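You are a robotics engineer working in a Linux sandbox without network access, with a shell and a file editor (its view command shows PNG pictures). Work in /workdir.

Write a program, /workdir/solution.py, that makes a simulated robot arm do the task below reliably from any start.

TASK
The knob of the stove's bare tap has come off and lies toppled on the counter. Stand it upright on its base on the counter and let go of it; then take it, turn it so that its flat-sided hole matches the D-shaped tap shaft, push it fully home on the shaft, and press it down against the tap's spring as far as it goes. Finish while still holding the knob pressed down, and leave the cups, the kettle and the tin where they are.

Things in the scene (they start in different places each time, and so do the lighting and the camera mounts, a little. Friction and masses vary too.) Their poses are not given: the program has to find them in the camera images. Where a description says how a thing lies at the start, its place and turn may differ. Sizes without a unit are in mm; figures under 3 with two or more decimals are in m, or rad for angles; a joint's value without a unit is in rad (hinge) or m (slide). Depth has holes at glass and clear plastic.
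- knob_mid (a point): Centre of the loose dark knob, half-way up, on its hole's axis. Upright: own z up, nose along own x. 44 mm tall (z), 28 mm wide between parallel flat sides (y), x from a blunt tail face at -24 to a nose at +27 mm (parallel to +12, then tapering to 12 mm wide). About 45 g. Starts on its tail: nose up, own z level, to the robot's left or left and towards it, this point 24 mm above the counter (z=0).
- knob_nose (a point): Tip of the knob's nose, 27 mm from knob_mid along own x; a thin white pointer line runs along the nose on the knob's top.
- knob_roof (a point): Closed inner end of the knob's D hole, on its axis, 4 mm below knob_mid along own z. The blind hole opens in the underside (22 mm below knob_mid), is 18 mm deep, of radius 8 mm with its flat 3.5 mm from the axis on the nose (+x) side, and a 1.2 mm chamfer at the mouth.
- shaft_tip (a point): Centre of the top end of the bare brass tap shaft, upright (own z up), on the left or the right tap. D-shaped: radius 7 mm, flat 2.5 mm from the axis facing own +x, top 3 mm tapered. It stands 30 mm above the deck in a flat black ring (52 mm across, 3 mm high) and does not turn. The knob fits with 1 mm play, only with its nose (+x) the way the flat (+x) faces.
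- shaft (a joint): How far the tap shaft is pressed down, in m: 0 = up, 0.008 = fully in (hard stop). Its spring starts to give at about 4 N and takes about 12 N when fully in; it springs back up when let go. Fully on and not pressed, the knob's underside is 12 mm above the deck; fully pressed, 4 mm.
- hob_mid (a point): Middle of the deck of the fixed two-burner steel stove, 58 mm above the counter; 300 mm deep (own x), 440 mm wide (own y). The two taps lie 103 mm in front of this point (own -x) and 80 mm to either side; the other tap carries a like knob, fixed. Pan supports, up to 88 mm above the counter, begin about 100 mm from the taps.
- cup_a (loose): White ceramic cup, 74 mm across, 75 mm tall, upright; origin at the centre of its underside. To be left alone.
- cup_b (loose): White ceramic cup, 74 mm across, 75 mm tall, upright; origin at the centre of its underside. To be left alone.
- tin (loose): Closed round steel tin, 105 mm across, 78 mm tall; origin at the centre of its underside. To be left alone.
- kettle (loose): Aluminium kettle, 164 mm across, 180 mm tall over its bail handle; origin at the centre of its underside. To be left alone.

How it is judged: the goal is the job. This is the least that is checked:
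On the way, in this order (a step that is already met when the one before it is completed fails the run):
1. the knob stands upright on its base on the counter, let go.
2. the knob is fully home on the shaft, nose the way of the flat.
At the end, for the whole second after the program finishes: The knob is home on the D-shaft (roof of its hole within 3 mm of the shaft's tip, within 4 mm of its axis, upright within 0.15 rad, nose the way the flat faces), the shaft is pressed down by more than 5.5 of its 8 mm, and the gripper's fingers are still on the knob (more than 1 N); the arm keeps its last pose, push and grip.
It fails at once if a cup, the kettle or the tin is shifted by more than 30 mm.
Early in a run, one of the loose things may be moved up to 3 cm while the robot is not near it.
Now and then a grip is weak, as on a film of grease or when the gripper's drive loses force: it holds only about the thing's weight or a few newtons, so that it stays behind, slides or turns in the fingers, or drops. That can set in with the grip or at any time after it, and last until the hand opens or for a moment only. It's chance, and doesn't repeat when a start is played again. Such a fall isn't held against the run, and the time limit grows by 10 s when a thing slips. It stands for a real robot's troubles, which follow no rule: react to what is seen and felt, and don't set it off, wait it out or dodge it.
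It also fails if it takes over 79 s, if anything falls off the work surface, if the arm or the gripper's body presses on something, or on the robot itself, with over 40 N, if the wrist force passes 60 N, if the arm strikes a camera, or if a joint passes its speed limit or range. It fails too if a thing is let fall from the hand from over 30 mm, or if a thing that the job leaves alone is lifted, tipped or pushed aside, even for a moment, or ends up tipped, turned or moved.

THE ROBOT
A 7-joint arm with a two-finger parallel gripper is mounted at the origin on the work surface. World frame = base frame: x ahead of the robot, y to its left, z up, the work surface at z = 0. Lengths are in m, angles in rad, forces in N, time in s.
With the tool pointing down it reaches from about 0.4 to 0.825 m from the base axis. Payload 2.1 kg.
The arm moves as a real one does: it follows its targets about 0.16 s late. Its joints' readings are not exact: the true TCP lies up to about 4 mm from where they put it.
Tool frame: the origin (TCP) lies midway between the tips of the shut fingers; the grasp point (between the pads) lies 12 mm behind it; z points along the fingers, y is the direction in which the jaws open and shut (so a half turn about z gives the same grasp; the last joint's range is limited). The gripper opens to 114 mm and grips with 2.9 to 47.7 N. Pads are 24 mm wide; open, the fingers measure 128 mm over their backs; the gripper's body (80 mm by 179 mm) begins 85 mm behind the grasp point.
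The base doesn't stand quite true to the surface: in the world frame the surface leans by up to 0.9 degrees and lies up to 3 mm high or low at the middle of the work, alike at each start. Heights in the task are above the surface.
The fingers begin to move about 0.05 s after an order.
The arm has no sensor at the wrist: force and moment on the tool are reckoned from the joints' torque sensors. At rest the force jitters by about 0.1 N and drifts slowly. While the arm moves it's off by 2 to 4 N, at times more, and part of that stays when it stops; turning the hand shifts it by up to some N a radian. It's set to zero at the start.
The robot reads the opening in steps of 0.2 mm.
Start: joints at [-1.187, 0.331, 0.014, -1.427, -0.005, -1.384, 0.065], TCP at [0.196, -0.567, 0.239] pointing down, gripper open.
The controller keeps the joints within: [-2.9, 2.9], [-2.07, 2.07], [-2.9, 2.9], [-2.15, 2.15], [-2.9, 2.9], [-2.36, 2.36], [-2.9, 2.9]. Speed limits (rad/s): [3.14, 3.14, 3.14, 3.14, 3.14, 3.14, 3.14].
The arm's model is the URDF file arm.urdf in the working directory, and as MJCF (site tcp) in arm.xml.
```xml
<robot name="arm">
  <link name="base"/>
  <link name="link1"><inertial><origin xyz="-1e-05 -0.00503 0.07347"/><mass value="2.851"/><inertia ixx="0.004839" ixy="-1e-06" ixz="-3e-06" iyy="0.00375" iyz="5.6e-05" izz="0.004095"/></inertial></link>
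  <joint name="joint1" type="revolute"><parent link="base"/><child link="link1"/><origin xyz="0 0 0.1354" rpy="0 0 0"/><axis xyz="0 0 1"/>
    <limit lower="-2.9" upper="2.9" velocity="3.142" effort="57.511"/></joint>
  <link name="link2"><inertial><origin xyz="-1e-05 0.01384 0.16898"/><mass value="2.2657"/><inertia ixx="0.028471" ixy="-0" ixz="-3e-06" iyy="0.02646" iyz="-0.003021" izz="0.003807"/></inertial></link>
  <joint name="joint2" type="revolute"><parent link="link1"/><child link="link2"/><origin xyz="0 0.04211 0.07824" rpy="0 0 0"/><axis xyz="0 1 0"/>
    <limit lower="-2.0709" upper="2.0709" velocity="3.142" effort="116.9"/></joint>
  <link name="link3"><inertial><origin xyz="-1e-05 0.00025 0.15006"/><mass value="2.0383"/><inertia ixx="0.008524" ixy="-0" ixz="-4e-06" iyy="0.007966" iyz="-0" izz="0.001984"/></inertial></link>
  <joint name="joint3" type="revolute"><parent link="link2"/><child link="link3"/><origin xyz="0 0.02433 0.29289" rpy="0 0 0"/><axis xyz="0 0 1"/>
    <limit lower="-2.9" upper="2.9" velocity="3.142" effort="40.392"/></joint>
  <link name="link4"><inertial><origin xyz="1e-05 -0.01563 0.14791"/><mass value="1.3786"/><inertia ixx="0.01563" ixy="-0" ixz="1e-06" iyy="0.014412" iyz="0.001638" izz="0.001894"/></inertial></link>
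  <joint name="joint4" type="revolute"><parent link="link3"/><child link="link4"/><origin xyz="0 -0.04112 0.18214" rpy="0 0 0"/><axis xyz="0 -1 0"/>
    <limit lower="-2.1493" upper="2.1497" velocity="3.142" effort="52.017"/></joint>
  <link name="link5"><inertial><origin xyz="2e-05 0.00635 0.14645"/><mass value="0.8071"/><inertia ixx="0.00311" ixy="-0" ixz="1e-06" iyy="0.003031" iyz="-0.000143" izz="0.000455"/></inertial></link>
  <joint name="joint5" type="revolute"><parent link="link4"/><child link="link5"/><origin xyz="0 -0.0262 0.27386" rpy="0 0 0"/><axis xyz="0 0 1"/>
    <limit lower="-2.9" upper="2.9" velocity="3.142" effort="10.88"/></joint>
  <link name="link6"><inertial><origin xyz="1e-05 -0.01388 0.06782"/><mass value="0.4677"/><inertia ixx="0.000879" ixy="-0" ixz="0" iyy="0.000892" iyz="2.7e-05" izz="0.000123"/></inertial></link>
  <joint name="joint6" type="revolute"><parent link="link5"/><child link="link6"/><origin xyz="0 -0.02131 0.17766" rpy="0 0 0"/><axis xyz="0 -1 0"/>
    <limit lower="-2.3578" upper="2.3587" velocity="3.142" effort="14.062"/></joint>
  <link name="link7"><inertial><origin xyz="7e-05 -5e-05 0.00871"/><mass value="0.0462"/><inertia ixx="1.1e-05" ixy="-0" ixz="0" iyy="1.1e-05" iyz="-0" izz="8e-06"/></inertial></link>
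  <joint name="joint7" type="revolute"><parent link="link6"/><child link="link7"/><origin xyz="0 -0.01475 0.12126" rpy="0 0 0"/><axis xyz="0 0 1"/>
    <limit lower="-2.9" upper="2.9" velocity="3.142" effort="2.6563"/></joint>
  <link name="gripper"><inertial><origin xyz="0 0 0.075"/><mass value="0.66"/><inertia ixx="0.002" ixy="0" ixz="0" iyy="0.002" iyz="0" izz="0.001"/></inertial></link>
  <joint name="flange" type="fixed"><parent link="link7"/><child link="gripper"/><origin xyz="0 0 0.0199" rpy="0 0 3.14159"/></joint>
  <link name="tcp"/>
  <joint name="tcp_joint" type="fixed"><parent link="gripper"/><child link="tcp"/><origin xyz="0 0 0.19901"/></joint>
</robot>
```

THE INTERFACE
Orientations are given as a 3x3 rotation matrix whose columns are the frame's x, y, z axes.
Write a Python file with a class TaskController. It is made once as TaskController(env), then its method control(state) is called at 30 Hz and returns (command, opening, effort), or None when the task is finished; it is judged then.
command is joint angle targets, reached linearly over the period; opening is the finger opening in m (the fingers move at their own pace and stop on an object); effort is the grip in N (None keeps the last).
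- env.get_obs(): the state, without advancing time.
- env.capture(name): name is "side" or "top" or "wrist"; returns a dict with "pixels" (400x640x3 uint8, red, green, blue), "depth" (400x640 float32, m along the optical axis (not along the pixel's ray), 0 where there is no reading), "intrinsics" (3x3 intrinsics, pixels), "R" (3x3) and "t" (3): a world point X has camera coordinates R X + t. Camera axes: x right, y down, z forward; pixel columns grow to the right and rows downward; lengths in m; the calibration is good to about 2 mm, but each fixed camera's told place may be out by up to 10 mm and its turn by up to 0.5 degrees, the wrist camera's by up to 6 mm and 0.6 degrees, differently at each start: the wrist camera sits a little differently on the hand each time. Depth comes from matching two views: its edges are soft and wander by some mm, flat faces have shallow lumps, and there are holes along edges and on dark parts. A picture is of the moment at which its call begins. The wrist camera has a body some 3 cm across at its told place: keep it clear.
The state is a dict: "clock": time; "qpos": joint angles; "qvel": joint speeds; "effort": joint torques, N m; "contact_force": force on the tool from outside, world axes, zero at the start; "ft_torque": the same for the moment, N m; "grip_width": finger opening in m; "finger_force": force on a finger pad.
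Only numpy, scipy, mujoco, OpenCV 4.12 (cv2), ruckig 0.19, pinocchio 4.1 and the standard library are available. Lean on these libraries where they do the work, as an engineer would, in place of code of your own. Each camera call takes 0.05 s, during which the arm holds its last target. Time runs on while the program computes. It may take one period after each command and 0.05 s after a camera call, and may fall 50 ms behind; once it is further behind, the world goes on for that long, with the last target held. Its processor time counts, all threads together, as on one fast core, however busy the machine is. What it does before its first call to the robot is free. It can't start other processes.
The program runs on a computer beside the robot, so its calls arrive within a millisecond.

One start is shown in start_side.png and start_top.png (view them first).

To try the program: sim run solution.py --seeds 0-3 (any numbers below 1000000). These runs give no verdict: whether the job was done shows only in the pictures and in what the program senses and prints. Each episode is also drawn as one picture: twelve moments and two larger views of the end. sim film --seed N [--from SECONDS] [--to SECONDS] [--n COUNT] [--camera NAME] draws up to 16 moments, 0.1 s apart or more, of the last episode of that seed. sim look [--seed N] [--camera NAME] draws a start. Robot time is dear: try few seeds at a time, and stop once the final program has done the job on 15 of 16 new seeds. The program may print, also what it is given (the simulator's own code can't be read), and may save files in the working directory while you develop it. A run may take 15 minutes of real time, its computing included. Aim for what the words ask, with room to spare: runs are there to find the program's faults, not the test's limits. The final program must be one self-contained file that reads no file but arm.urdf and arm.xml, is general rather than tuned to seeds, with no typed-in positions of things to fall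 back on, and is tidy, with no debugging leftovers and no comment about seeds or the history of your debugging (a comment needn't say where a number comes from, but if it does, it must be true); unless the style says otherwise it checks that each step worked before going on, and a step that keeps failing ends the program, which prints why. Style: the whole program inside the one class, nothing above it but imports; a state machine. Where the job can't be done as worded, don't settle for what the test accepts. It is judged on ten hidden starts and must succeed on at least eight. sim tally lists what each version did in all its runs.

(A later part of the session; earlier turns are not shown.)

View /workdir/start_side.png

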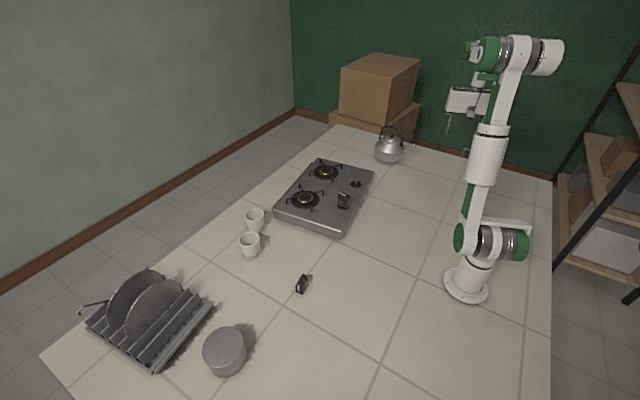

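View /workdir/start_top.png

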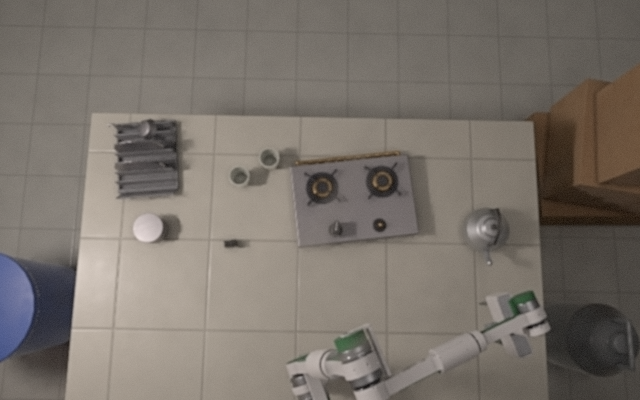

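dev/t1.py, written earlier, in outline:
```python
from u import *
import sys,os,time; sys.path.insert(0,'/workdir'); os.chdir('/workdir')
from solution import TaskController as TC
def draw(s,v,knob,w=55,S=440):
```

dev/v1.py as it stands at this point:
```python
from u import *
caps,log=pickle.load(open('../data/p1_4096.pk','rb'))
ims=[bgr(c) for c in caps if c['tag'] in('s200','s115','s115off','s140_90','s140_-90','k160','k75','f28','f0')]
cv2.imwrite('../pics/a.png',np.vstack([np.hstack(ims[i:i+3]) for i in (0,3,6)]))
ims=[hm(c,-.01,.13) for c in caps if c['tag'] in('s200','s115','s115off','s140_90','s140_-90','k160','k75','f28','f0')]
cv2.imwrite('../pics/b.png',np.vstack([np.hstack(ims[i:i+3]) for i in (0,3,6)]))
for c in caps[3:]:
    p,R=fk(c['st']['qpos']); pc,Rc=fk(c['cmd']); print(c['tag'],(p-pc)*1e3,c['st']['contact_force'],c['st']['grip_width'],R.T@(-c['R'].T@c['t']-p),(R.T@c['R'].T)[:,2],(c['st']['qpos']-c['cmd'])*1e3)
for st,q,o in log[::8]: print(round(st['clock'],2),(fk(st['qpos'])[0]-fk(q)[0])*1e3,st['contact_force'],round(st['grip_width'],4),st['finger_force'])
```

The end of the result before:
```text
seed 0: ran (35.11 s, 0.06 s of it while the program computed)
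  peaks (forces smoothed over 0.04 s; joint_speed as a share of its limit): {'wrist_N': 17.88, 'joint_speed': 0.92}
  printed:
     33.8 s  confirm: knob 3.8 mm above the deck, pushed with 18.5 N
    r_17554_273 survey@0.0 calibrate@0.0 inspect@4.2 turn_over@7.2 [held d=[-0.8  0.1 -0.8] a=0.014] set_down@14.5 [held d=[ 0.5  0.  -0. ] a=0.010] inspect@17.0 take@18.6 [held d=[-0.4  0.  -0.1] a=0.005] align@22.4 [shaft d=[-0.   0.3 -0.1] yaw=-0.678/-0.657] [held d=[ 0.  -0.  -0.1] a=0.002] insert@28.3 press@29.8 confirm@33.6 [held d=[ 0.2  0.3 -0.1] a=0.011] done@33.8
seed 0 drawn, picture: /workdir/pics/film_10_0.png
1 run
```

View /workdir/pics/film_10_0.png

```bash
cd /workdir/dev; cat > lg.py <<'E'
from t1 import *
f=sorted(glob.glob('data/r_*'+sys.argv[1]+'*'))[-1]; L,V=pickle.load(open(f,'rb'))
t0,t1_,k=float(sys.argv[2]),float(sys.argv[3]),int(sys.argv[4])
for l in L[::k]:
    st=l['st']
    if t0<=st['clock']<=t1_: print(f"{st['clock']:.2f} {l['state']:9s}",np.round(l['pose'][:3]*1e3,1),np.round(l['pose'][3:],2),np.round((fk(st['qpos'])[0]-l['pose'][:3])*1e3,1),np.round(l['F'],1),f"w={st['grip_width']*1e3:.1f} ff={st['finger_force']:.1f}",None if l['depth'] is None else round(l['depth']*1e3,1))
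qv=np.array([l['st']['qvel'] for l in L]); i=np.abs(qv).max(1).argmax(); print('qvel',L[i]['st']['clock'],qv[i])
ims=[]
for e in V:
    if not e['on_hand'] or e['state']=='calibrate': continue
    s=TC.__new__(TC); s.__dict__.update(e['vars']); s.model=m; s.data=D; v=s.develop(e['shot'],True)
    K=e.get('loose') if e.get('held') is None else v.tool@e['held']
    im=cv2.resize(bgr(e['shot']),(480,300)); im=np.vstack([im,np.zeros((180,480,3),np.uint8)]) if K is None else draw(s,v,K,75,480)
    cv2.putText(im,f"{e['state']} {s.obs['clock']:.1f}",(5,20),0,.7,(0,255,255),2); ims.append(im)
ims=[im for im,e in zip(ims,[e for e in V if e['on_hand'] and e['state']!='calibrate'])][-16:]
while len(ims)%4: ims.append(ims[0]*0)
cv2.imwrite('pics/a.png',np.vstack([np.hstack(ims[i:i+4]) for i in range(0,len(ims),4)]))
E
python lg.py 273 8 40 4
```

View /workdir/pics/a.png

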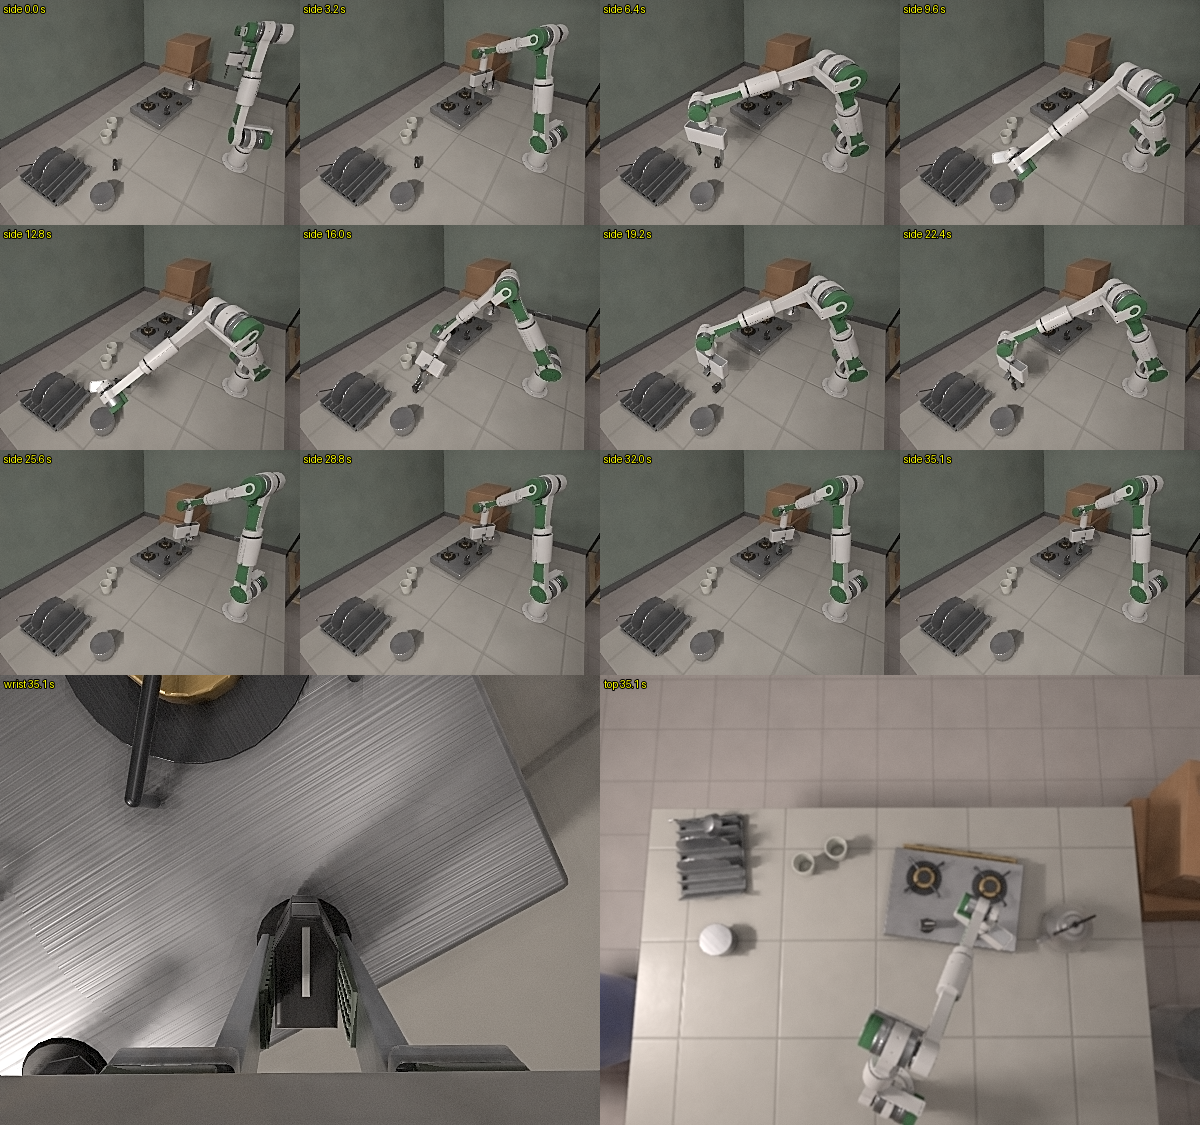

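```text
8.12 turn_over [540.3 432.4 106.1] [ 1.3  -0.14 -0.  ] [-3.4  3.4 -0.8] [ -5.5 -10.9  -0.5] w=64.1 ff=0.0 None
8.26 turn_over [542.  427.9 103.7] [ 1.09 -0.19 -0.  ] [-3.4  4.1 -0.3] [ -5.8 -10.4  -0.9] w=64.1 ff=0.0 None
8.39 turn_over [543.9 423.  100.9] [ 0.85 -0.25 -0.  ] [-2.2  3.   0.1] [-7.7 -9.2 -1.3] w=64.1 ff=0.0 None
8.53 turn_over [545.9 417.8  98.1] [ 0.6 -0.3 -0. ] [-1.2  1.6  0.4] [-8.1 -8.8 -2. ] w=64.1 ff=0.0 None
8.66 turn_over [547.9 412.5  95.2] [ 0.35 -0.37 -0.  ] [-0.6  0.2  0.4] [-8.6 -7.2 -2. ] w=64.1 ff=0.0 None
8.79 turn_over [549.9 407.3  92.3] [ 0.1  -0.42 -0.01] [-0.7 -1.1  0.2] [-8.1 -5.3 -2.1] w=64.1 ff=0.0 None
8.93 turn_over [551.7 402.4  89.6] [-0.13 -0.48 -0.01] [-1.4 -1.4  1. ] [-7.6 -4.8 -2. ] w=64.1 ff=0.0 None
9.06 turn_over [553.4 398.   87.2] [-0.34 -0.53 -0.01] [-3.1  0.4  1.7] [-7.8 -3.2 -2.4] w=64.1 ff=0.0 None
9.19 turn_over [554.8 394.3  85.2] [-0.52 -0.57 -0.01] [-3.9 -0.9  0. ] [-5.8 -3.6 -2.3] w=64.1 ff=0.0 None
9.32 turn_over [555.9 391.4  83.5] [-0.66 -0.61 -0.01] [-2.3  1.2 -0.1] [-4.8 -0.5 -3.2] w=64.1 ff=0.0 None
9.46 turn_over [556.7 389.2  82.3] [-0.76 -0.63 -0.01] [-1.4  0.4 -0.5] [-3.7 -1.2 -3. ] w=64.1 ff=0.0 None
9.59 turn_over [557.3 387.8  81.6] [-0.83 -0.65 -0.01] [-0.5 -0.6 -0.7] [-3.4 -0.4 -3. ] w=64.1 ff=0.0 None
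9.72 turn_over [557.6 387.1  81.2] [-0.86 -0.66 -0.01] [-0.1 -1.6 -1.2] [-2.1 -1.4 -3.7] w=64.1 ff=0.0 None
9.86 turn_over [557.6 386.9  81. ] [-0.87 -0.66 -0.01] [ 0.2 -2.4 -1.2] [-2.3 -0.5 -3. ] w=64.1 ff=0.0 None
9.99 turn_over [557.6 386.8  81. ] [-0.87 -0.66 -0.01] [ 0.5 -1.8 -0.5] [-2.5 -1.9 -2.9] w=64.1 ff=0.0 None
10.12 turn_over [557.6 386.8  78.5] [-0.87 -0.66 -0.01] [ 0.4 -1.1  2.5] [-2.  -0.5 -3.1] w=64.1 ff=0.0 None
10.26 turn_over [557.6 386.8  69.4] [-0.87 -0.66 -0.01] [ 0.1 -0.8 10.2] [-2.1 -1.7 -3. ] w=64.1 ff=0.0 None
10.39 turn_over [557.6 386.8  54.9] [-0.87 -0.66 -0.01] [ 1.3  1.1 19. ] [-2.  -0.2 -3.7] w=64.1 ff=0.0 None
10.53 turn_over [557.6 386.8  39.2] [-0.87 -0.66 -0.01] [ 1.   1.  21.8] [-2.6 -1.3 -3.3] w=64.1 ff=0.0 None
10.66 turn_over [557.6 386.8  27.1] [-0.87 -0.66 -0.01] [ 0.2  0.7 17.9] [-0.8 -1.8 -3.3] w=64.1 ff=0.0 None
10.79 turn_over [557.6 386.8  21.6] [-0.87 -0.66 -0.01] [-0.2  0.5  9.9] [-2.2 -1.2 -3.3] w=64.1 ff=0.0 None
10.93 turn_over [557.6 386.8  21. ] [-0.87 -0.66 -0.01] [-0.4  0.4  2.8] [-2.2 -0.7 -4.3] w=64.1 ff=0.0 None
11.06 turn_over [557.6 386.8  21. ] [-0.87 -0.66 -0.01] [-0.3  0.5  0.6] [-1.5 -1.2 -4.1] w=64.1 ff=0.0 None
11.19 turn_over [557.6 386.8  21. ] [-0.87 -0.66 -0.01] [-0.2  0.6  0.3] [-2.1 -1.  -4.2] w=64.1 ff=0.0 None
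11.32 turn_over [557.6 386.8  21. ] [-0.87 -0.66 -0.01] [-0.3  0.6  0.2] [-2.4 -1.1 -4.5] w=64.1 ff=0.0 None
11.46 turn_over [557.6 386.8  21. ] [-0.87 -0.66 -0.01] [-0.3  0.5  0.1] [-2.  -1.2 -4.3] w=53.6 ff=0.0 None
11.59 turn_over [557.6 386.8  21. ] [-0.87 -0.66 -0.01] [-0.3  0.4  0.1] [-2.2 -0.8 -4.1] w=36.1 ff=0.0 None
11.72 turn_over [557.6 386.8  21. ] [-0.87 -0.66 -0.01] [-0.1  0.3  0. ] [-2.2 -0.8 -4. ] w=27.7 ff=40.0 None
11.86 turn_over [557.6 386.8  25.3] [-0.87 -0.66 -0.01] [-0.1  0.2 -4.2] [-2.  -0.6 -3.9] w=27.7 ff=40.0 86.1
11.99 turn_over [557.6 386.8  39.8] [-0.87 -0.66 -0.01] [ -0.6  -0.6 -18.5] [-1.5 -0.9 -5.5] w=27.7 ff=40.0 86.0
12.12 turn_over [557.6 386.8  50.3] [-0.87 -0.66 -0.01] [ -1.8  -2.7 -19.9] [-1.5 -1.3 -5.4] w=27.7 ff=40.0 76.9
12.26 turn_over [557.6 386.8  51. ] [-0.87 -0.66 -0.01] [-0.4 -1.2 -6.7] [-2.8 -0.1 -4.4] w=27.7 ff=40.0 62.9
12.39 turn_over [557.6 386.8  51. ] [-0.87 -0.66 -0.01] [-0.1 -0.7 -1.6] [-2.5 -0.7 -4.1] w=27.7 ff=40.0 57.6
12.57 turn_over [557.6 386.9  51. ] [-0.88 -0.65 -0.01] [-0.1 -0.5 -0.6] [-1.7 -0.6 -4.4] w=27.7 ff=40.0 56.6
12.71 turn_over [557.6 387.   51. ] [-0.89 -0.62 -0.01] [-0.6 -0.1 -0.5] [-1.5 -0.5 -4.7] w=27.7 ff=40.0 56.4
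12.84 turn_over [557.5 387.4  51.1] [-0.93 -0.55 -0.01] [-0.8 -0.2 -0.5] [-1.3 -0.8 -4.5] w=27.7 ff=40.0 56.3
12.97 turn_over [557.4 387.9  51.1] [-0.98 -0.44 -0.01] [-1.  -0.4 -0.6] [-1.1 -1.4 -4.4] w=27.7 ff=40.0 56.2
13.11 turn_over [557.3 388.7  51.1] [-1.06 -0.3  -0.01] [-1.3 -0.8 -0.9] [-2.   0.  -4.1] w=27.7 ff=40.0 56.1
13.24 turn_over [557.1 389.6  51.1] [-1.14 -0.13 -0.01] [-1.4 -1.4 -1.2] [-2.7 -0.5 -3.9] w=27.7 ff=40.0 56.0
13.38 turn_over [556.9 390.5  51.1] [-1.24  0.06 -0.01] [-1.6 -2.1 -1.5] [-1.5  1.2 -2.9] w=27.7 ff=40.0 56.0
13.51 turn_over [556.7 391.5  51.1] [-1.34  0.25 -0.01] [ 0.4 -0.7  0.3] [-1.   1.  -0.6] w=27.7 ff=40.0 54.0
13.64 turn_over [556.5 392.5  51.1] [-1.43  0.43 -0.01] [ 0.3 -1.   0.4] [-0.6 -0.7 -0.8] w=27.7 ff=40.0 54.0
13.78 turn_over [556.3 393.3  51.1] [-1.51  0.6  -0.01] [ 0.3 -5.   0. ] [0.3 1.1 2.3] w=27.7 ff=40.0 54.6
13.91 turn_over [556.2 394.   51.2] [-1.58  0.73 -0.01] [ 0.6 -4.4  0.1] [ 0.4 -1.   2.5] w=27.7 ff=40.0 55.1
14.04 turn_over [556.1 394.5  51.2] [-1.63  0.82 -0.01] [ 1.3 -3.6  0.1] [ 1.3 -0.8  2.9] w=27.7 ff=40.0 55.7
14.18 turn_over [556.  394.7  51.2] [-1.66  0.88 -0.01] [ 2.2 -3.5  2.6] [ 1.5 -1.8  3.9] w=27.7 ff=40.0 53.7
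14.31 turn_over [556.  394.9  51.2] [-1.67  0.9  -0.01] [ 3.3 -3.6  3.3] [ 1.3 -2.   3.4] w=27.7 ff=40.0 53.3
14.44 turn_over [556.  394.9  51.2] [-1.67  0.91 -0.01] [ 3.5 -3.4  3.5] [ 1.9 -2.9  3.5] w=27.7 ff=40.0 53.3
14.57 set_down  [556.  394.9  51.2] [-1.67  0.91 -0.01] [ 2.9 -2.1  3.1] [ 1.6 -3.   3.9] w=27.7 ff=40.0 53.8
14.71 set_down  [556.  394.9  51.2] [-1.67  0.91 -0.01] [ 1.5 -1.   1.6] [ 1.9 -2.6  3.3] w=27.7 ff=40.0 55.3
14.84 set_down  [556.  394.9  51.2] [-1.67  0.91 -0.01] [0.3 0.1 0.7] [ 2.2 -3.   3.8] w=27.7 ff=40.0 56.3
15.03 set_down  [556.  394.9  48.1] [-1.67  0.91 -0.01] [-0.2  0.3  3.2] [ 2.2 -2.8  3.8] w=27.7 ff=40.0 57.2
15.16 set_down  [556.  395.2  37.2] [-1.67  0.92 -0.01] [-0.6  1.1 12.2] [ 1.3 -3.2  4.2] w=27.7 ff=40.0 59.1
15.29 set_down  [556.  395.4  28.2] [-1.67  0.93 -0.01] [-0.5  0.7 12.7] [ 2.7 -2.7  4.4] w=27.7 ff=40.0 67.7
15.43 set_down  [556.  395.4  27. ] [-1.67  0.93 -0.01] [-0.6  0.   3.9] [ 2.4 -2.8  3.9] w=27.7 ff=40.0 77.8
15.56 set_down  [555.9 395.4  25.1] [-1.67  0.93 -0.01] [ 0.2 -0.6  2.2] [ 0.1 -1.1  0.1] w=27.7 ff=40.0 81.4
15.69 set_down  [555.9 395.4  23.3] [-1.67  0.93 -0.01] [ 0.4 -0.6  2.6] [ 1.4 -0.1  0. ] w=27.7 ff=40.0 82.8
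15.82 set_down  [555.9 395.4  21.4] [-1.67  0.93 -0.01] [-0.   0.1  2.8] [ 0.4 -0.2 -0.3] w=27.7 ff=40.0 84.4
15.96 set_down  [555.9 395.4  20. ] [-1.67  0.93 -0.01] [-0.2  0.4  2.4] [0.6 0.4 0.3] w=27.7 ff=40.0 86.3
16.09 set_down  [555.9 395.4  20. ] [-1.67  0.93 -0.01] [0.1 0.6 1.6] [0.3 0.2 3.2] w=27.7 ff=40.0 87.1
16.23 set_down  [555.9 395.4  20. ] [-1.67  0.93 -0.01] [ 0.4 -0.   0.3] [ 0.5 -0.1  0.7] w=30.8 ff=0.0 None
16.36 set_down  [555.9 395.4  20. ] [-1.67  0.93 -0.01] [-0.3  0.6 -0.1] [-0.8  0.4  1.8] w=46.8 ff=0.0 None
16.49 set_down  [555.9 395.4  20. ] [-1.67  0.93 -0.01] [-0.1  0.3 -0.2] [0.4 0.1 0.6] w=61.7 ff=0.0 None
16.62 set_down  [555.9 395.4  28.7] [-1.67  0.93 -0.01] [-0.   0.1 -9. ] [0.4 0.5 0.7] w=63.6 ff=0.0 None
16.76 set_down  [555.9 395.4  58.1] [-1.67  0.93 -0.01] [ -1.3  -0.8 -35.7] [ 0.3  0.6 -1.9] w=63.6 ff=0.0 None
16.89 set_down  [555.9 395.4  78.7] [-1.67  0.93 -0.01] [ -1.6  -1.8 -34.7] [ 1.4 -1.1 -0.3] w=63.8 ff=0.0 None
17.02 inspect   [555.9 395.3  80.1] [-1.67  0.93 -0.01] [ -1.3  -1.7 -12.9] [0.2 0.4 1.8] w=63.8 ff=0.0 None
17.16 inspect   [555.7 393.1  81.6] [-1.67  0.88 -0.01] [-0.8  0.4 -6. ] [ 0.3 -0.3 -0.2] w=74.1 ff=0.0 None
17.29 inspect   [555.1 386.9  86. ] [-1.67  0.76 -0.01] [ 0.7  2.1 -8.7] [ 1.  -0.2 -1. ] w=91.6 ff=0.0 None
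17.43 inspect   [554.1 377.3  92.9] [-1.67  0.56 -0.01] [  0.7   4.2 -13.4] [ 0.3  0.2 -0.6] w=109.3 ff=0.0 None
17.56 inspect   [553.  366.5 100.5] [-1.67  0.34 -0.  ] [ -1.5   7.7 -15.5] [-0.2  0.8 -3. ] w=113.2 ff=0.0 None
17.69 inspect   [552.1 357.2 107.1] [-1.67  0.16 -0.  ] [ -5.7   9.7 -14.2] [-0.6  2.  -2. ] w=113.5 ff=0.0 None
17.82 inspect   [551.5 351.4 111.2] [-1.67  0.04 -0.  ] [-7.4 12.2 -7.7] [ 0.7  2.  -3.1] w=113.5 ff=0.0 None
17.96 inspect   [551.4 349.6 112.5] [-1.67  0.   -0.  ] [-6.2  6.5 -3.1] [ 0.6  1.9 -3.5] w=113.5 ff=0.0 None
18.09 inspect   [551.4 349.5 112.6] [-1.67  0.    0.  ] [-5.5  2.4 -0.3] [ 0.4  2.3 -3.9] w=113.5 ff=0.0 None
18.23 inspect   [551.4 349.5 112.6] [-1.67  0.    0.  ] [-3.   0.4  0.5] [-0.2  1.2 -5.2] w=113.5 ff=0.0 None
18.36 inspect   [551.4 349.5 112.6] [-1.67  0.    0.  ] [-1.5 -0.2  0.3] [ 0.2  0.7 -5. ] w=113.5 ff=0.0 None
18.49 inspect   [551.4 349.5 112.6] [-1.67  0.    0.  ] [-1.  -0.3  0.1] [ 0.6  0.8 -4.3] w=113.5 ff=0.0 None
18.62 take      [551.4 349.7 112.4] [-1.67 -0.   -0.  ] [-0.7 -0.3  0.1] [ 0.2  1.  -4.8] w=113.5 ff=0.0 None
18.81 take      [552.5 360.8 102.6] [-1.67 -0.   -0.  ] [ -1.3 -10.9   9.7] [ 0.2  0.9 -4.3] w=113.5 ff=0.0 None
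18.94 take      [554.5 382.3  83.5] [-1.66 -0.   -0.01] [ -0.2 -27.6  22.9] [ 1.5 -0.2 -4. ] w=113.5 ff=0.0 None
19.07 take      [555.3 390.4  76.4] [-1.66 -0.   -0.01] [ -0.1 -16.7  13.6] [ 0.7  0.7 -4.4] w=113.5 ff=0.0 None
19.21 take      [555.3 390.4  76.4] [-1.66 -0.   -0.01] [-1.  -1.1  1.9] [ 0.6  2.3 -4.8] w=113.5 ff=0.0 None
19.34 take      [555.3 390.4  76.4] [-1.66 -0.   -0.01] [-0.3  1.2  0.2] [-0.2  1.5 -4.9] w=113.5 ff=0.0 None
19.48 take      [555.3 390.4  76.4] [-1.66 -0.   -0.01] [0.  1.4 0.3] [ 0.1  1.4 -5.1] w=113.5 ff=0.0 None
19.61 take      [555.3 390.4  76.4] [-1.66 -0.   -0.01] [-0.2  1.2  0.3] [ 0.9  2.1 -4.6] w=113.5 ff=0.0 None
19.74 take      [555.3 390.4  76.4] [-1.66 -0.   -0.01] [-0.4  1.1  0.2] [ 0.6  1.9 -4.1] w=113.5 ff=0.0 None
19.88 take      [555.3 390.4  76.4] [-1.66 -0.   -0.01] [-0.5  1.1  0.1] [ 0.4  1.9 -4.2] w=113.5 ff=0.0 None
20.01 take      [555.3 390.4  76.4] [-1.66 -0.   -0.01] [-0.3  0.7  0.1] [ 0.5  2.2 -4.2] w=113.5 ff=0.0 None
20.19 take      [555.5 390.6  76.5] [-1.67 -0.   -0.01] [-0.3  0.2 -0.1] [ 0.8  2.4 -4. ] w=113.0 ff=0.0 None
20.32 take      [555.5 390.6  75.1] [-1.67 -0.   -0.01] [-0.2 -0.1  1.2] [ 0.8  2.  -4.3] w=99.0 ff=0.0 None
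20.46 take      [555.5 390.6  67.7] [-1.67 -0.   -0.01] [-0.3 -0.2  8. ] [ 1.1  1.6 -4.5] w=81.1 ff=0.0 None
20.59 take      [555.5 390.6  54.3] [-1.67 -0.   -0.01] [ 0.5  0.4 17.7] [ 1.4  2.  -3.8] w=66.2 ff=0.0 None
20.73 take      [555.5 390.6  38.4] [-1.67 -0.   -0.01] [ 1.8  1.5 21.7] [ 1.1  2.4 -3.2] w=64.1 ff=0.0 None
20.86 take      [555.5 390.6  25. ] [-1.67 -0.   -0.01] [ 0.6  0.5 19.3] [ 0.7  1.  -3.9] w=64.1 ff=0.0 None
20.99 take      [555.5 390.6  17.8] [-1.67 -0.   -0.01] [-0.4 -0.3 12.1] [ 0.7  1.2 -3.4] w=64.1 ff=0.0 None
21.12 take      [555.5 390.6  16.5] [-1.67 -0.   -0.01] [-0.5 -0.4  4.1] [ 0.3  1.6 -4.2] w=64.1 ff=0.0 None
21.26 take      [555.5 390.6  16.5] [-1.67 -0.   -0.01] [-0.2 -0.2  0.8] [ 0.6  1.7 -3.2] w=64.1 ff=0.0 None
21.39 take      [555.5 390.6  16.5] [-1.67 -0.   -0.01] [0.  0.  0.4] [ 0.2  2.  -2.8] w=61.0 ff=0.0 None
21.52 take      [555.5 390.6  16.5] [-1.67 -0.   -0.01] [0.1 0.  0.2] [ 0.4  2.6 -3.3] w=45.0 ff=0.0 None
21.66 take      [555.5 390.6  16.5] [-1.67 -0.   -0.01] [0.1 0.  0.1] [ 0.5  2.3 -3.7] w=27.7 ff=40.0 None
21.79 take      [555.5 390.6  17.2] [-1.67 -0.   -0.01] [ 0.   0.  -0.5] [ 0.5  2.5 -3.3] w=27.7 ff=40.0 88.0
21.93 take      [555.5 390.6  27.4] [-1.67 -0.   -0.01] [  0.1   0.  -10.7] [ 0.4  2.4 -3.3] w=27.7 ff=40.0 88.0
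22.06 take      [555.5 390.6  41.9] [-1.67 -0.   -0.01] [ -2.7  -2.  -23.2] [ 0.6  1.9 -5.6] w=27.7 ff=40.0 85.9
22.19 take      [555.5 390.6  46.5] [-1.67 -0.   -0.01] [ -1.7  -1.5 -13.5] [ 1.   2.2 -5.8] w=27.7 ff=40.0 71.7
22.32 take      [555.5 390.6  46.5] [-1.67 -0.   -0.01] [ 0.6  0.2 -3.1] [ 1.   1.6 -5.6] w=27.7 ff=40.0 61.3
22.51 align     [555.5 390.6  48.3] [-1.67 -0.   -0.01] [-0.1 -0.2 -2.6] [ 1.1  2.4 -5.3] w=27.7 ff=40.0 58.9
22.64 align     [555.5 390.6  63.5] [-1.67 -0.   -0.01] [ -0.4  -0.3 -16.4] [ 0.7  1.5 -6.4] w=27.7 ff=40.0 57.4
22.77 align     [555.5 390.6  94.4] [-1.67 -0.   -0.01] [ -0.6  -0.5 -36.5] [ 1.3  1.7 -6.4] w=27.7 ff=40.0 46.7
22.91 align     [555.5 390.6 130. ] [-1.67 -0.   -0.01] [ -0.1  -0.2 -46.4] [ 0.3  0.9 -5.7] w=27.7 ff=40.0 21.0
23.04 align     [555.5 390.5 156.4] [-1.67 -0.   -0.01] [  0.5   0.2 -39. ] [ 0.5  0.8 -5.5] w=27.7 ff=40.0 -12.8
23.18 align     [555.  387.3 166.1] [-1.66 -0.   -0.01] [  1.4   3.5 -18.9] [-0.4  2.1 -5.9] w=27.7 ff=40.0 -42.6
23.31 align     [553.2 376.2 166.5] [-1.64 -0.   -0.01] [ 2.8 13.  -3.9] [ 1.4  2.7 -5.1] w=27.7 ff=40.0 -58.1
23.44 align     [549.5 354.  166.5] [-1.61 -0.   -0.01] [ 6.  27.5  1.1] [ 1.3  3.6 -4.8] w=27.7 ff=40.0 -63.0
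23.57 align     [543.8 319.6 166.5] [-1.55 -0.   -0.01] [ 7.9 43.   1. ] [ 0.7  1.6 -5.5] w=27.7 ff=40.0 -62.9
23.71 align     [536.2 273.4 166.5] [-1.48 -0.   -0.01] [10.9 59.3  1.2] [ 0.3  2.  -6. ] w=27.7 ff=40.0 -63.2
23.84 align     [526.9 217.  166.5] [-1.39 -0.   -0.01] [13.8 73.7  1.6] [ 0.   3.  -5.3] w=27.7 ff=40.0 -63.6
23.98 align     [516.3 153.1 166.5] [-1.29 -0.   -0.01] [16.3 84.8  1.9] [-0.9  2.8 -4.9] w=27.7 ff=40.0 -64.1
24.11 align     [505.1  85.  166.5] [-1.18 -0.   -0.01] [18.1 91.6  2.2] [-2.   3.7 -4.4] w=27.7 ff=40.0 -64.5
24.24 align     [493.8  16.3 166.5] [-1.07 -0.   -0.  ] [18.9 93.6  2.4] [-1.4  3.2 -4.8] w=27.7 ff=40.0 -64.7
24.38 align     [482.9 -49.2 166.5] [-0.96 -0.   -0.  ] [18.6 90.7  2.4] [-2.9  3.4 -4.4] w=27.7 ff=40.0 -64.9
24.51 align     [ 473.2 -108.3  166.5] [-0.87  0.   -0.  ] [16.5 82.7  2.4] [-3.1  4.  -4.6] w=27.7 ff=40.0 -65.0
24.64 align     [ 465.  -157.9  166.5] [-0.79  0.   -0.  ] [12.9 68.8  2.3] [-5.3  2.7 -4.4] w=27.7 ff=40.0 -65.0
24.77 align     [ 458.7 -196.1  166.5] [-0.73  0.   -0.  ] [ 7.6 52.7  2. ] [-4.1  3.6 -4.9] w=27.7 ff=40.0 -64.7
24.91 align     [ 454.4 -222.   166.5] [-0.69  0.   -0.  ] [ 2.5 37.   1.9] [-5.   3.2 -4.3] w=27.7 ff=40.0 -64.7
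25.04 align     [ 452.  -236.4  166.5] [-0.67  0.   -0.  ] [ 0.4 20.6  2. ] [-5.9  2.  -5.4] w=27.7 ff=40.0 -64.8
25.18 align     [ 451.2 -241.5  165.8] [-0.66  0.   -0.  ] [-1.8  6.8  2.7] [-6.   2.2 -5.7] w=27.7 ff=40.0 -64.9
25.31 align     [ 451.1 -242.   153.3] [-0.66  0.   -0.  ] [-3.2 -1.2 14.4] [-5.7  3.1 -4. ] w=27.7 ff=40.0 -64.1
25.44 align     [ 451.1 -242.   130.5] [-0.66  0.   -0.  ] [-0.9 -2.3 29.9] [-6.   2.4 -4. ] w=27.7 ff=40.0 -56.8
25.57 align     [ 451.1 -242.   116.4] [-0.66  0.   -0.  ] [ 4.   2.2 23.8] [-4.5  2.9 -5.4] w=27.7 ff=40.0 -36.6
25.71 align     [ 451.1 -242.   115.3] [-0.66  0.   -0.  ] [1.8 1.4 7.7] [-6.3  2.6 -4.1] w=27.7 ff=40.0 -19.4
25.84 align     [ 451.1 -242.   115.3] [-0.66  0.   -0.  ] [1.3 1.8 1.7] [-6.1  2.4 -4.4] w=27.7 ff=40.0 -13.4
25.98 align     [ 451.1 -242.   115.3] [-0.66  0.   -0.  ] [1.3 1.7 0.7] [-6.   2.  -3.6] w=27.7 ff=40.0 -12.4
26.11 align     [ 451.1 -242.   115.3] [-0.66  0.   -0.  ] [0.9 1.2 0.4] [-5.5  2.1 -3.5] w=27.7 ff=40.0 -12.1
26.24 align     [ 451.1 -242.   115.3] [-0.66  0.   -0.  ] [0.6 0.9 0.2] [-6.   1.9 -4.2] w=27.7 ff=40.0 -11.9
26.43 align     [ 451.4 -242.2  115.3] [-0.66  0.   -0.  ] [-0.1  0.5  0.1] [-6.2  1.5 -4.7] w=27.7 ff=40.0 -11.7
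26.56 align     [ 456.6 -246.2  115. ] [-0.66  0.   -0.  ] [-5.5  4.3  0. ] [-6.   2.2 -4.5] w=27.7 ff=40.0 -11.4
26.69 align     [ 468.8 -255.5  114.4] [-0.67  0.   -0.  ] [-16.6  11.9  -1.1] [-6.7  2.8 -5.3] w=27.7 ff=40.0 -9.7
26.82 align     [ 482.4 -265.9  113.7] [-0.67  0.   -0.  ] [-19.   14.2   0. ] [-6.6  1.6 -4.8] w=27.7 ff=40.0 -10.2
26.96 align     [ 490.8 -272.3  113.2] [-0.68  0.   -0.  ] [-13.6  10.2   0.1] [-6.6  2.9 -5.4] w=27.7 ff=40.0 -10.0
27.09 align     [ 492.3 -273.5  111.7] [-0.68  0.   -0.  ] [-4.   2.7  1.2] [-5.3  2.5 -5.7] w=27.7 ff=40.0 -9.8
27.23 align     [ 492.2 -273.5  107.2] [-0.68  0.   -0.  ] [-1.3 -1.3  4.8] [-5.9  3.1 -4.8] w=27.7 ff=40.0 -8.8
27.36 align     [ 492.2 -273.5  107.1] [-0.68  0.   -0.  ] [-0.4 -1.   2. ] [-5.4  2.  -5.5] w=27.7 ff=40.0 -6.0
27.49 align     [ 492.2 -273.5  107.1] [-0.68  0.   -0.  ] [ 0.5 -1.4  1.2] [-5.1  2.8 -4.4] w=27.7 ff=40.0 -5.2
27.62 align     [ 492.2 -273.5  107.1] [-0.68  0.   -0.  ] [ 0.6 -1.5  1.1] [-5.5  2.7 -4.3] w=27.7 ff=40.0 -5.1
27.76 align     [ 492.2 -273.5  107.1] [-0.68  0.   -0.  ] [ 0.8 -1.2  0.9] [-5.7  2.6 -4.7] w=27.7 ff=40.0 -5.0
27.89 align     [ 492.2 -273.5  107.1] [-0.68  0.   -0.  ] [ 0.4 -0.7  0.6] [-6.1  2.7 -4.4] w=27.7 ff=40.0 -4.6
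28.02 align     [ 492.2 -273.5  107.1] [-0.68  0.   -0.  ] [ 0.2 -0.4  0.3] [-6.2  2.4 -4.5] w=27.7 ff=40.0 -4.3
28.16 align     [ 492.2 -273.5  107.1] [-0.68  0.   -0.  ] [ 0.1 -0.3  0.2] [-6.2  2.5 -4.4] w=27.7 ff=40.0 -4.2
28.29 insert    [ 492.2 -273.5  106.2] [-0.68  0.   -0.  ] [ 0.  -0.2  0.9] [0.1 0.1 0.2] w=27.7 ff=40.0 -4.0
28.43 insert    [ 492.2 -273.4  104.4] [-0.68  0.   -0.  ] [-0.1 -0.1  2.2] [0.5 0.  0.4] w=27.7 ff=40.0 -3.4
28.56 insert    [ 492.2 -273.4  102.5] [-0.68  0.   -0.  ] [-0.1 -0.1  2.4] [ 0.9 -0.6 -0. ] w=27.7 ff=40.0 -1.8
28.69 insert    [ 492.2 -273.4  100.6] [-0.68  0.   -0.  ] [-0.1 -0.1  2.5] [ 1.4  0.6 -0.2] w=27.7 ff=40.0 0.0
28.82 insert    [ 492.2 -273.4   98.8] [-0.68  0.   -0.  ] [-0.1 -0.1  2.5] [ 0.3  1.  -0.3] w=27.7 ff=40.0 1.8
28.96 insert    [ 492.2 -273.4   96.9] [-0.68  0.   -0.  ] [-0.1 -0.1  2.5] [ 0.6 -0.   0.3] w=27.7 ff=40.0 3.7
29.09 insert    [ 492.2 -273.4   95.1] [-0.68  0.   -0.  ] [-0.1 -0.1  2.5] [ 0.7 -0.5  0.1] w=27.7 ff=40.0 5.5
29.23 insert    [ 492.2 -273.4   93.2] [-0.68  0.   -0.  ] [-0.1 -0.1  2.5] [ 0.2 -0.7 -0.3] w=27.7 ff=40.0 7.4
29.36 insert    [ 492.2 -273.4   91.4] [-0.68  0.   -0.  ] [0.  0.  2.5] [ 0.9 -0.4  0.1] w=27.7 ff=40.0 9.3
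29.49 insert    [ 492.2 -273.4   89.5] [-0.68  0.   -0.  ] [0.  0.1 2.5] [ 0.8 -0.4 -0.2] w=27.7 ff=40.0 11.1
29.62 insert    [ 492.1 -273.4   88.1] [-0.68  0.   -0.  ] [0.  0.  2.1] [ 0.7  0.  -0.9] w=27.7 ff=40.0 13.0
29.76 insert    [ 492.1 -273.4   88.1] [-0.68  0.   -0.  ] [-0.   0.1  0.5] [ 1.   0.4 -0.4] w=27.7 ff=40.0 14.6
29.89 press     [ 492.1 -273.4   86.6] [-0.68  0.   -0.  ] [0.1 0.  1.6] [ 0.6  0.7 -0.3] w=27.7 ff=40.0 15.0
30.02 press     [ 492.1 -273.4   85. ] [-0.68  0.   -0.  ] [0.1 0.  2.1] [1.  0.4 0.1] w=27.7 ff=40.0 16.1
30.16 press     [ 492.1 -273.4   83.4] [-0.68  0.   -0.  ] [0.  0.  2.1] [1.3 0.3 0.3] w=27.7 ff=40.0 17.6
30.29 press     [ 492.1 -273.4   81.9] [-0.68  0.   -0.  ] [0.  0.  3.2] [1.  0.4 4.1] w=27.7 ff=40.0 18.0
30.43 press     [ 492.1 -273.4   80.3] [-0.68  0.   -0.  ] [0.  0.  3.4] [1.8 0.1 5.1] w=27.7 ff=40.0 19.4
30.56 press     [ 492.1 -273.4   78.8] [-0.68  0.   -0.  ] [0.  0.  3.4] [ 0.9 -0.3  6.8] w=27.7 ff=40.0 21.0
30.69 press     [ 492.1 -273.4   77.2] [-0.68  0.   -0.  ] [0.  0.  3.7] [0.6 0.2 8.4] w=27.7 ff=40.0 22.2
30.82 press     [ 492.1 -273.4   76.8] [-0.68  0.   -0.  ] [0.  0.  2.9] [ 0.2  0.6 10.3] w=27.7 ff=40.0 23.4
30.96 press     [ 492.1 -273.4   76.7] [-0.68  0.   -0.  ] [0.  0.  2.5] [-0.4  0.3 10.8] w=27.7 ff=40.0 24.0
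31.09 press     [ 492.1 -273.4   76.3] [-0.68  0.   -0.  ] [0.  0.  2.7] [-0.3  0.4 10.6] w=27.7 ff=40.0 24.2
31.23 press     [ 492.1 -273.4   75.9] [-0.68  0.   -0.  ] [0.  0.  2.8] [-0.1  0.4 11. ] w=27.7 ff=40.0 24.5
31.36 press     [ 492.1 -273.4   75.6] [-0.68  0.   -0.  ] [0.  0.  2.8] [-0.1  0.5 11.2] w=27.7 ff=40.0 24.7
31.49 press     [ 492.1 -273.4   75.2] [-0.68  0.   -0.  ] [0.  0.  2.9] [-0.3  0.5 11.4] w=27.7 ff=40.0 25.0
31.62 press     [ 492.1 -273.4   74.9] [-0.68  0.   -0.  ] [0. 0. 3.] [-0.8  0.6 11.8] w=27.7 ff=40.0 25.3
31.76 press     [ 492.1 -273.4   74.5] [-0.68  0.   -0.  ] [0. 0. 3.] [-0.8  0.7 11.8] w=27.7 ff=40.0 25.6
31.89 press     [ 492.1 -273.4   74.2] [-0.68  0.   -0.  ] [0.  0.  3.1] [-0.3  0.7 12.2] w=27.7 ff=40.0 25.8
32.02 press     [ 492.1 -273.4   73.9] [-0.68  0.   -0.  ] [0.  0.  3.2] [-0.6  0.9 12.8] w=27.7 ff=40.0 26.0
32.16 press     [ 492.1 -273.4   73.7] [-0.68  0.   -0.  ] [0.  0.  3.5] [-0.9  1.  14. ] w=27.7 ff=40.0 26.0
32.29 press     [ 492.1 -273.4   73.4] [-0.68  0.   -0.  ] [0.1 0.  3.7] [-1.2  1.1 14.6] w=27.7 ff=40.0 26.0
32.42 press     [ 492.1 -273.4   73.2] [-0.68  0.   -0.  ] [0.1 0.  3.8] [-1.2  1.3 15.5] w=27.7 ff=40.0 26.0
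32.56 press     [ 492.1 -273.4   73.1] [-0.68  0.   -0.  ] [ 0.1 -0.   4. ] [-1.5  1.3 16. ] w=27.7 ff=40.0 26.1
32.69 press     [ 492.1 -273.4   72.9] [-0.68  0.   -0.  ] [0.1 0.  4.1] [-2.1  1.1 16.5] w=27.7 ff=40.0 26.1
32.83 press     [ 492.1 -273.4   72.8] [-0.68  0.   -0.  ] [ 0.1 -0.   4.3] [-2.   1.3 17.1] w=27.7 ff=40.0 26.1
32.96 press     [ 492.1 -273.4   72.7] [-0.68  0.   -0.  ] [ 0.1 -0.   4.4] [-2.   1.4 17. ] w=27.7 ff=40.0 26.1
33.09 press     [ 492.1 -273.4   72.6] [-0.68  0.   -0.  ] [ 0.1 -0.   4.5] [-2.1  1.5 17.7] w=27.7 ff=40.0 26.1
33.23 press     [ 492.1 -273.4   72.5] [-0.68  0.   -0.  ] [ 0.1 -0.   4.5] [-2.2  1.6 17.9] w=27.7 ff=40.0 26.1
33.36 press     [ 492.1 -273.4   72.4] [-0.68  0.   -0.  ] [ 0.1 -0.   4.6] [-2.1  1.8 18.5] w=27.7 ff=40.0 26.1
33.49 press     [ 492.1 -273.4   72.4] [-0.68  0.   -0.  ] [ 0.1 -0.   4.6] [-2.4  2.  18.7] w=27.7 ff=40.0 26.1
33.67 confirm   [ 492.1 -273.4   72.4] [-0.68  0.   -0.  ] [ 0.1 -0.   4.7] [-2.4  2.  18.6] w=27.7 ff=40.0 26.1
33.81 done      [ 492.1 -273.4   72.4] [-0.68  0.   -0.  ] [ 0.1 -0.   4.7] [-2.6  2.1 18.5] w=27.7 ff=40.0 26.1
qvel 9.025 [ 0.3936  0.2066 -0.0014  0.0127 -1.1513 -0.4594  2.8846]
```

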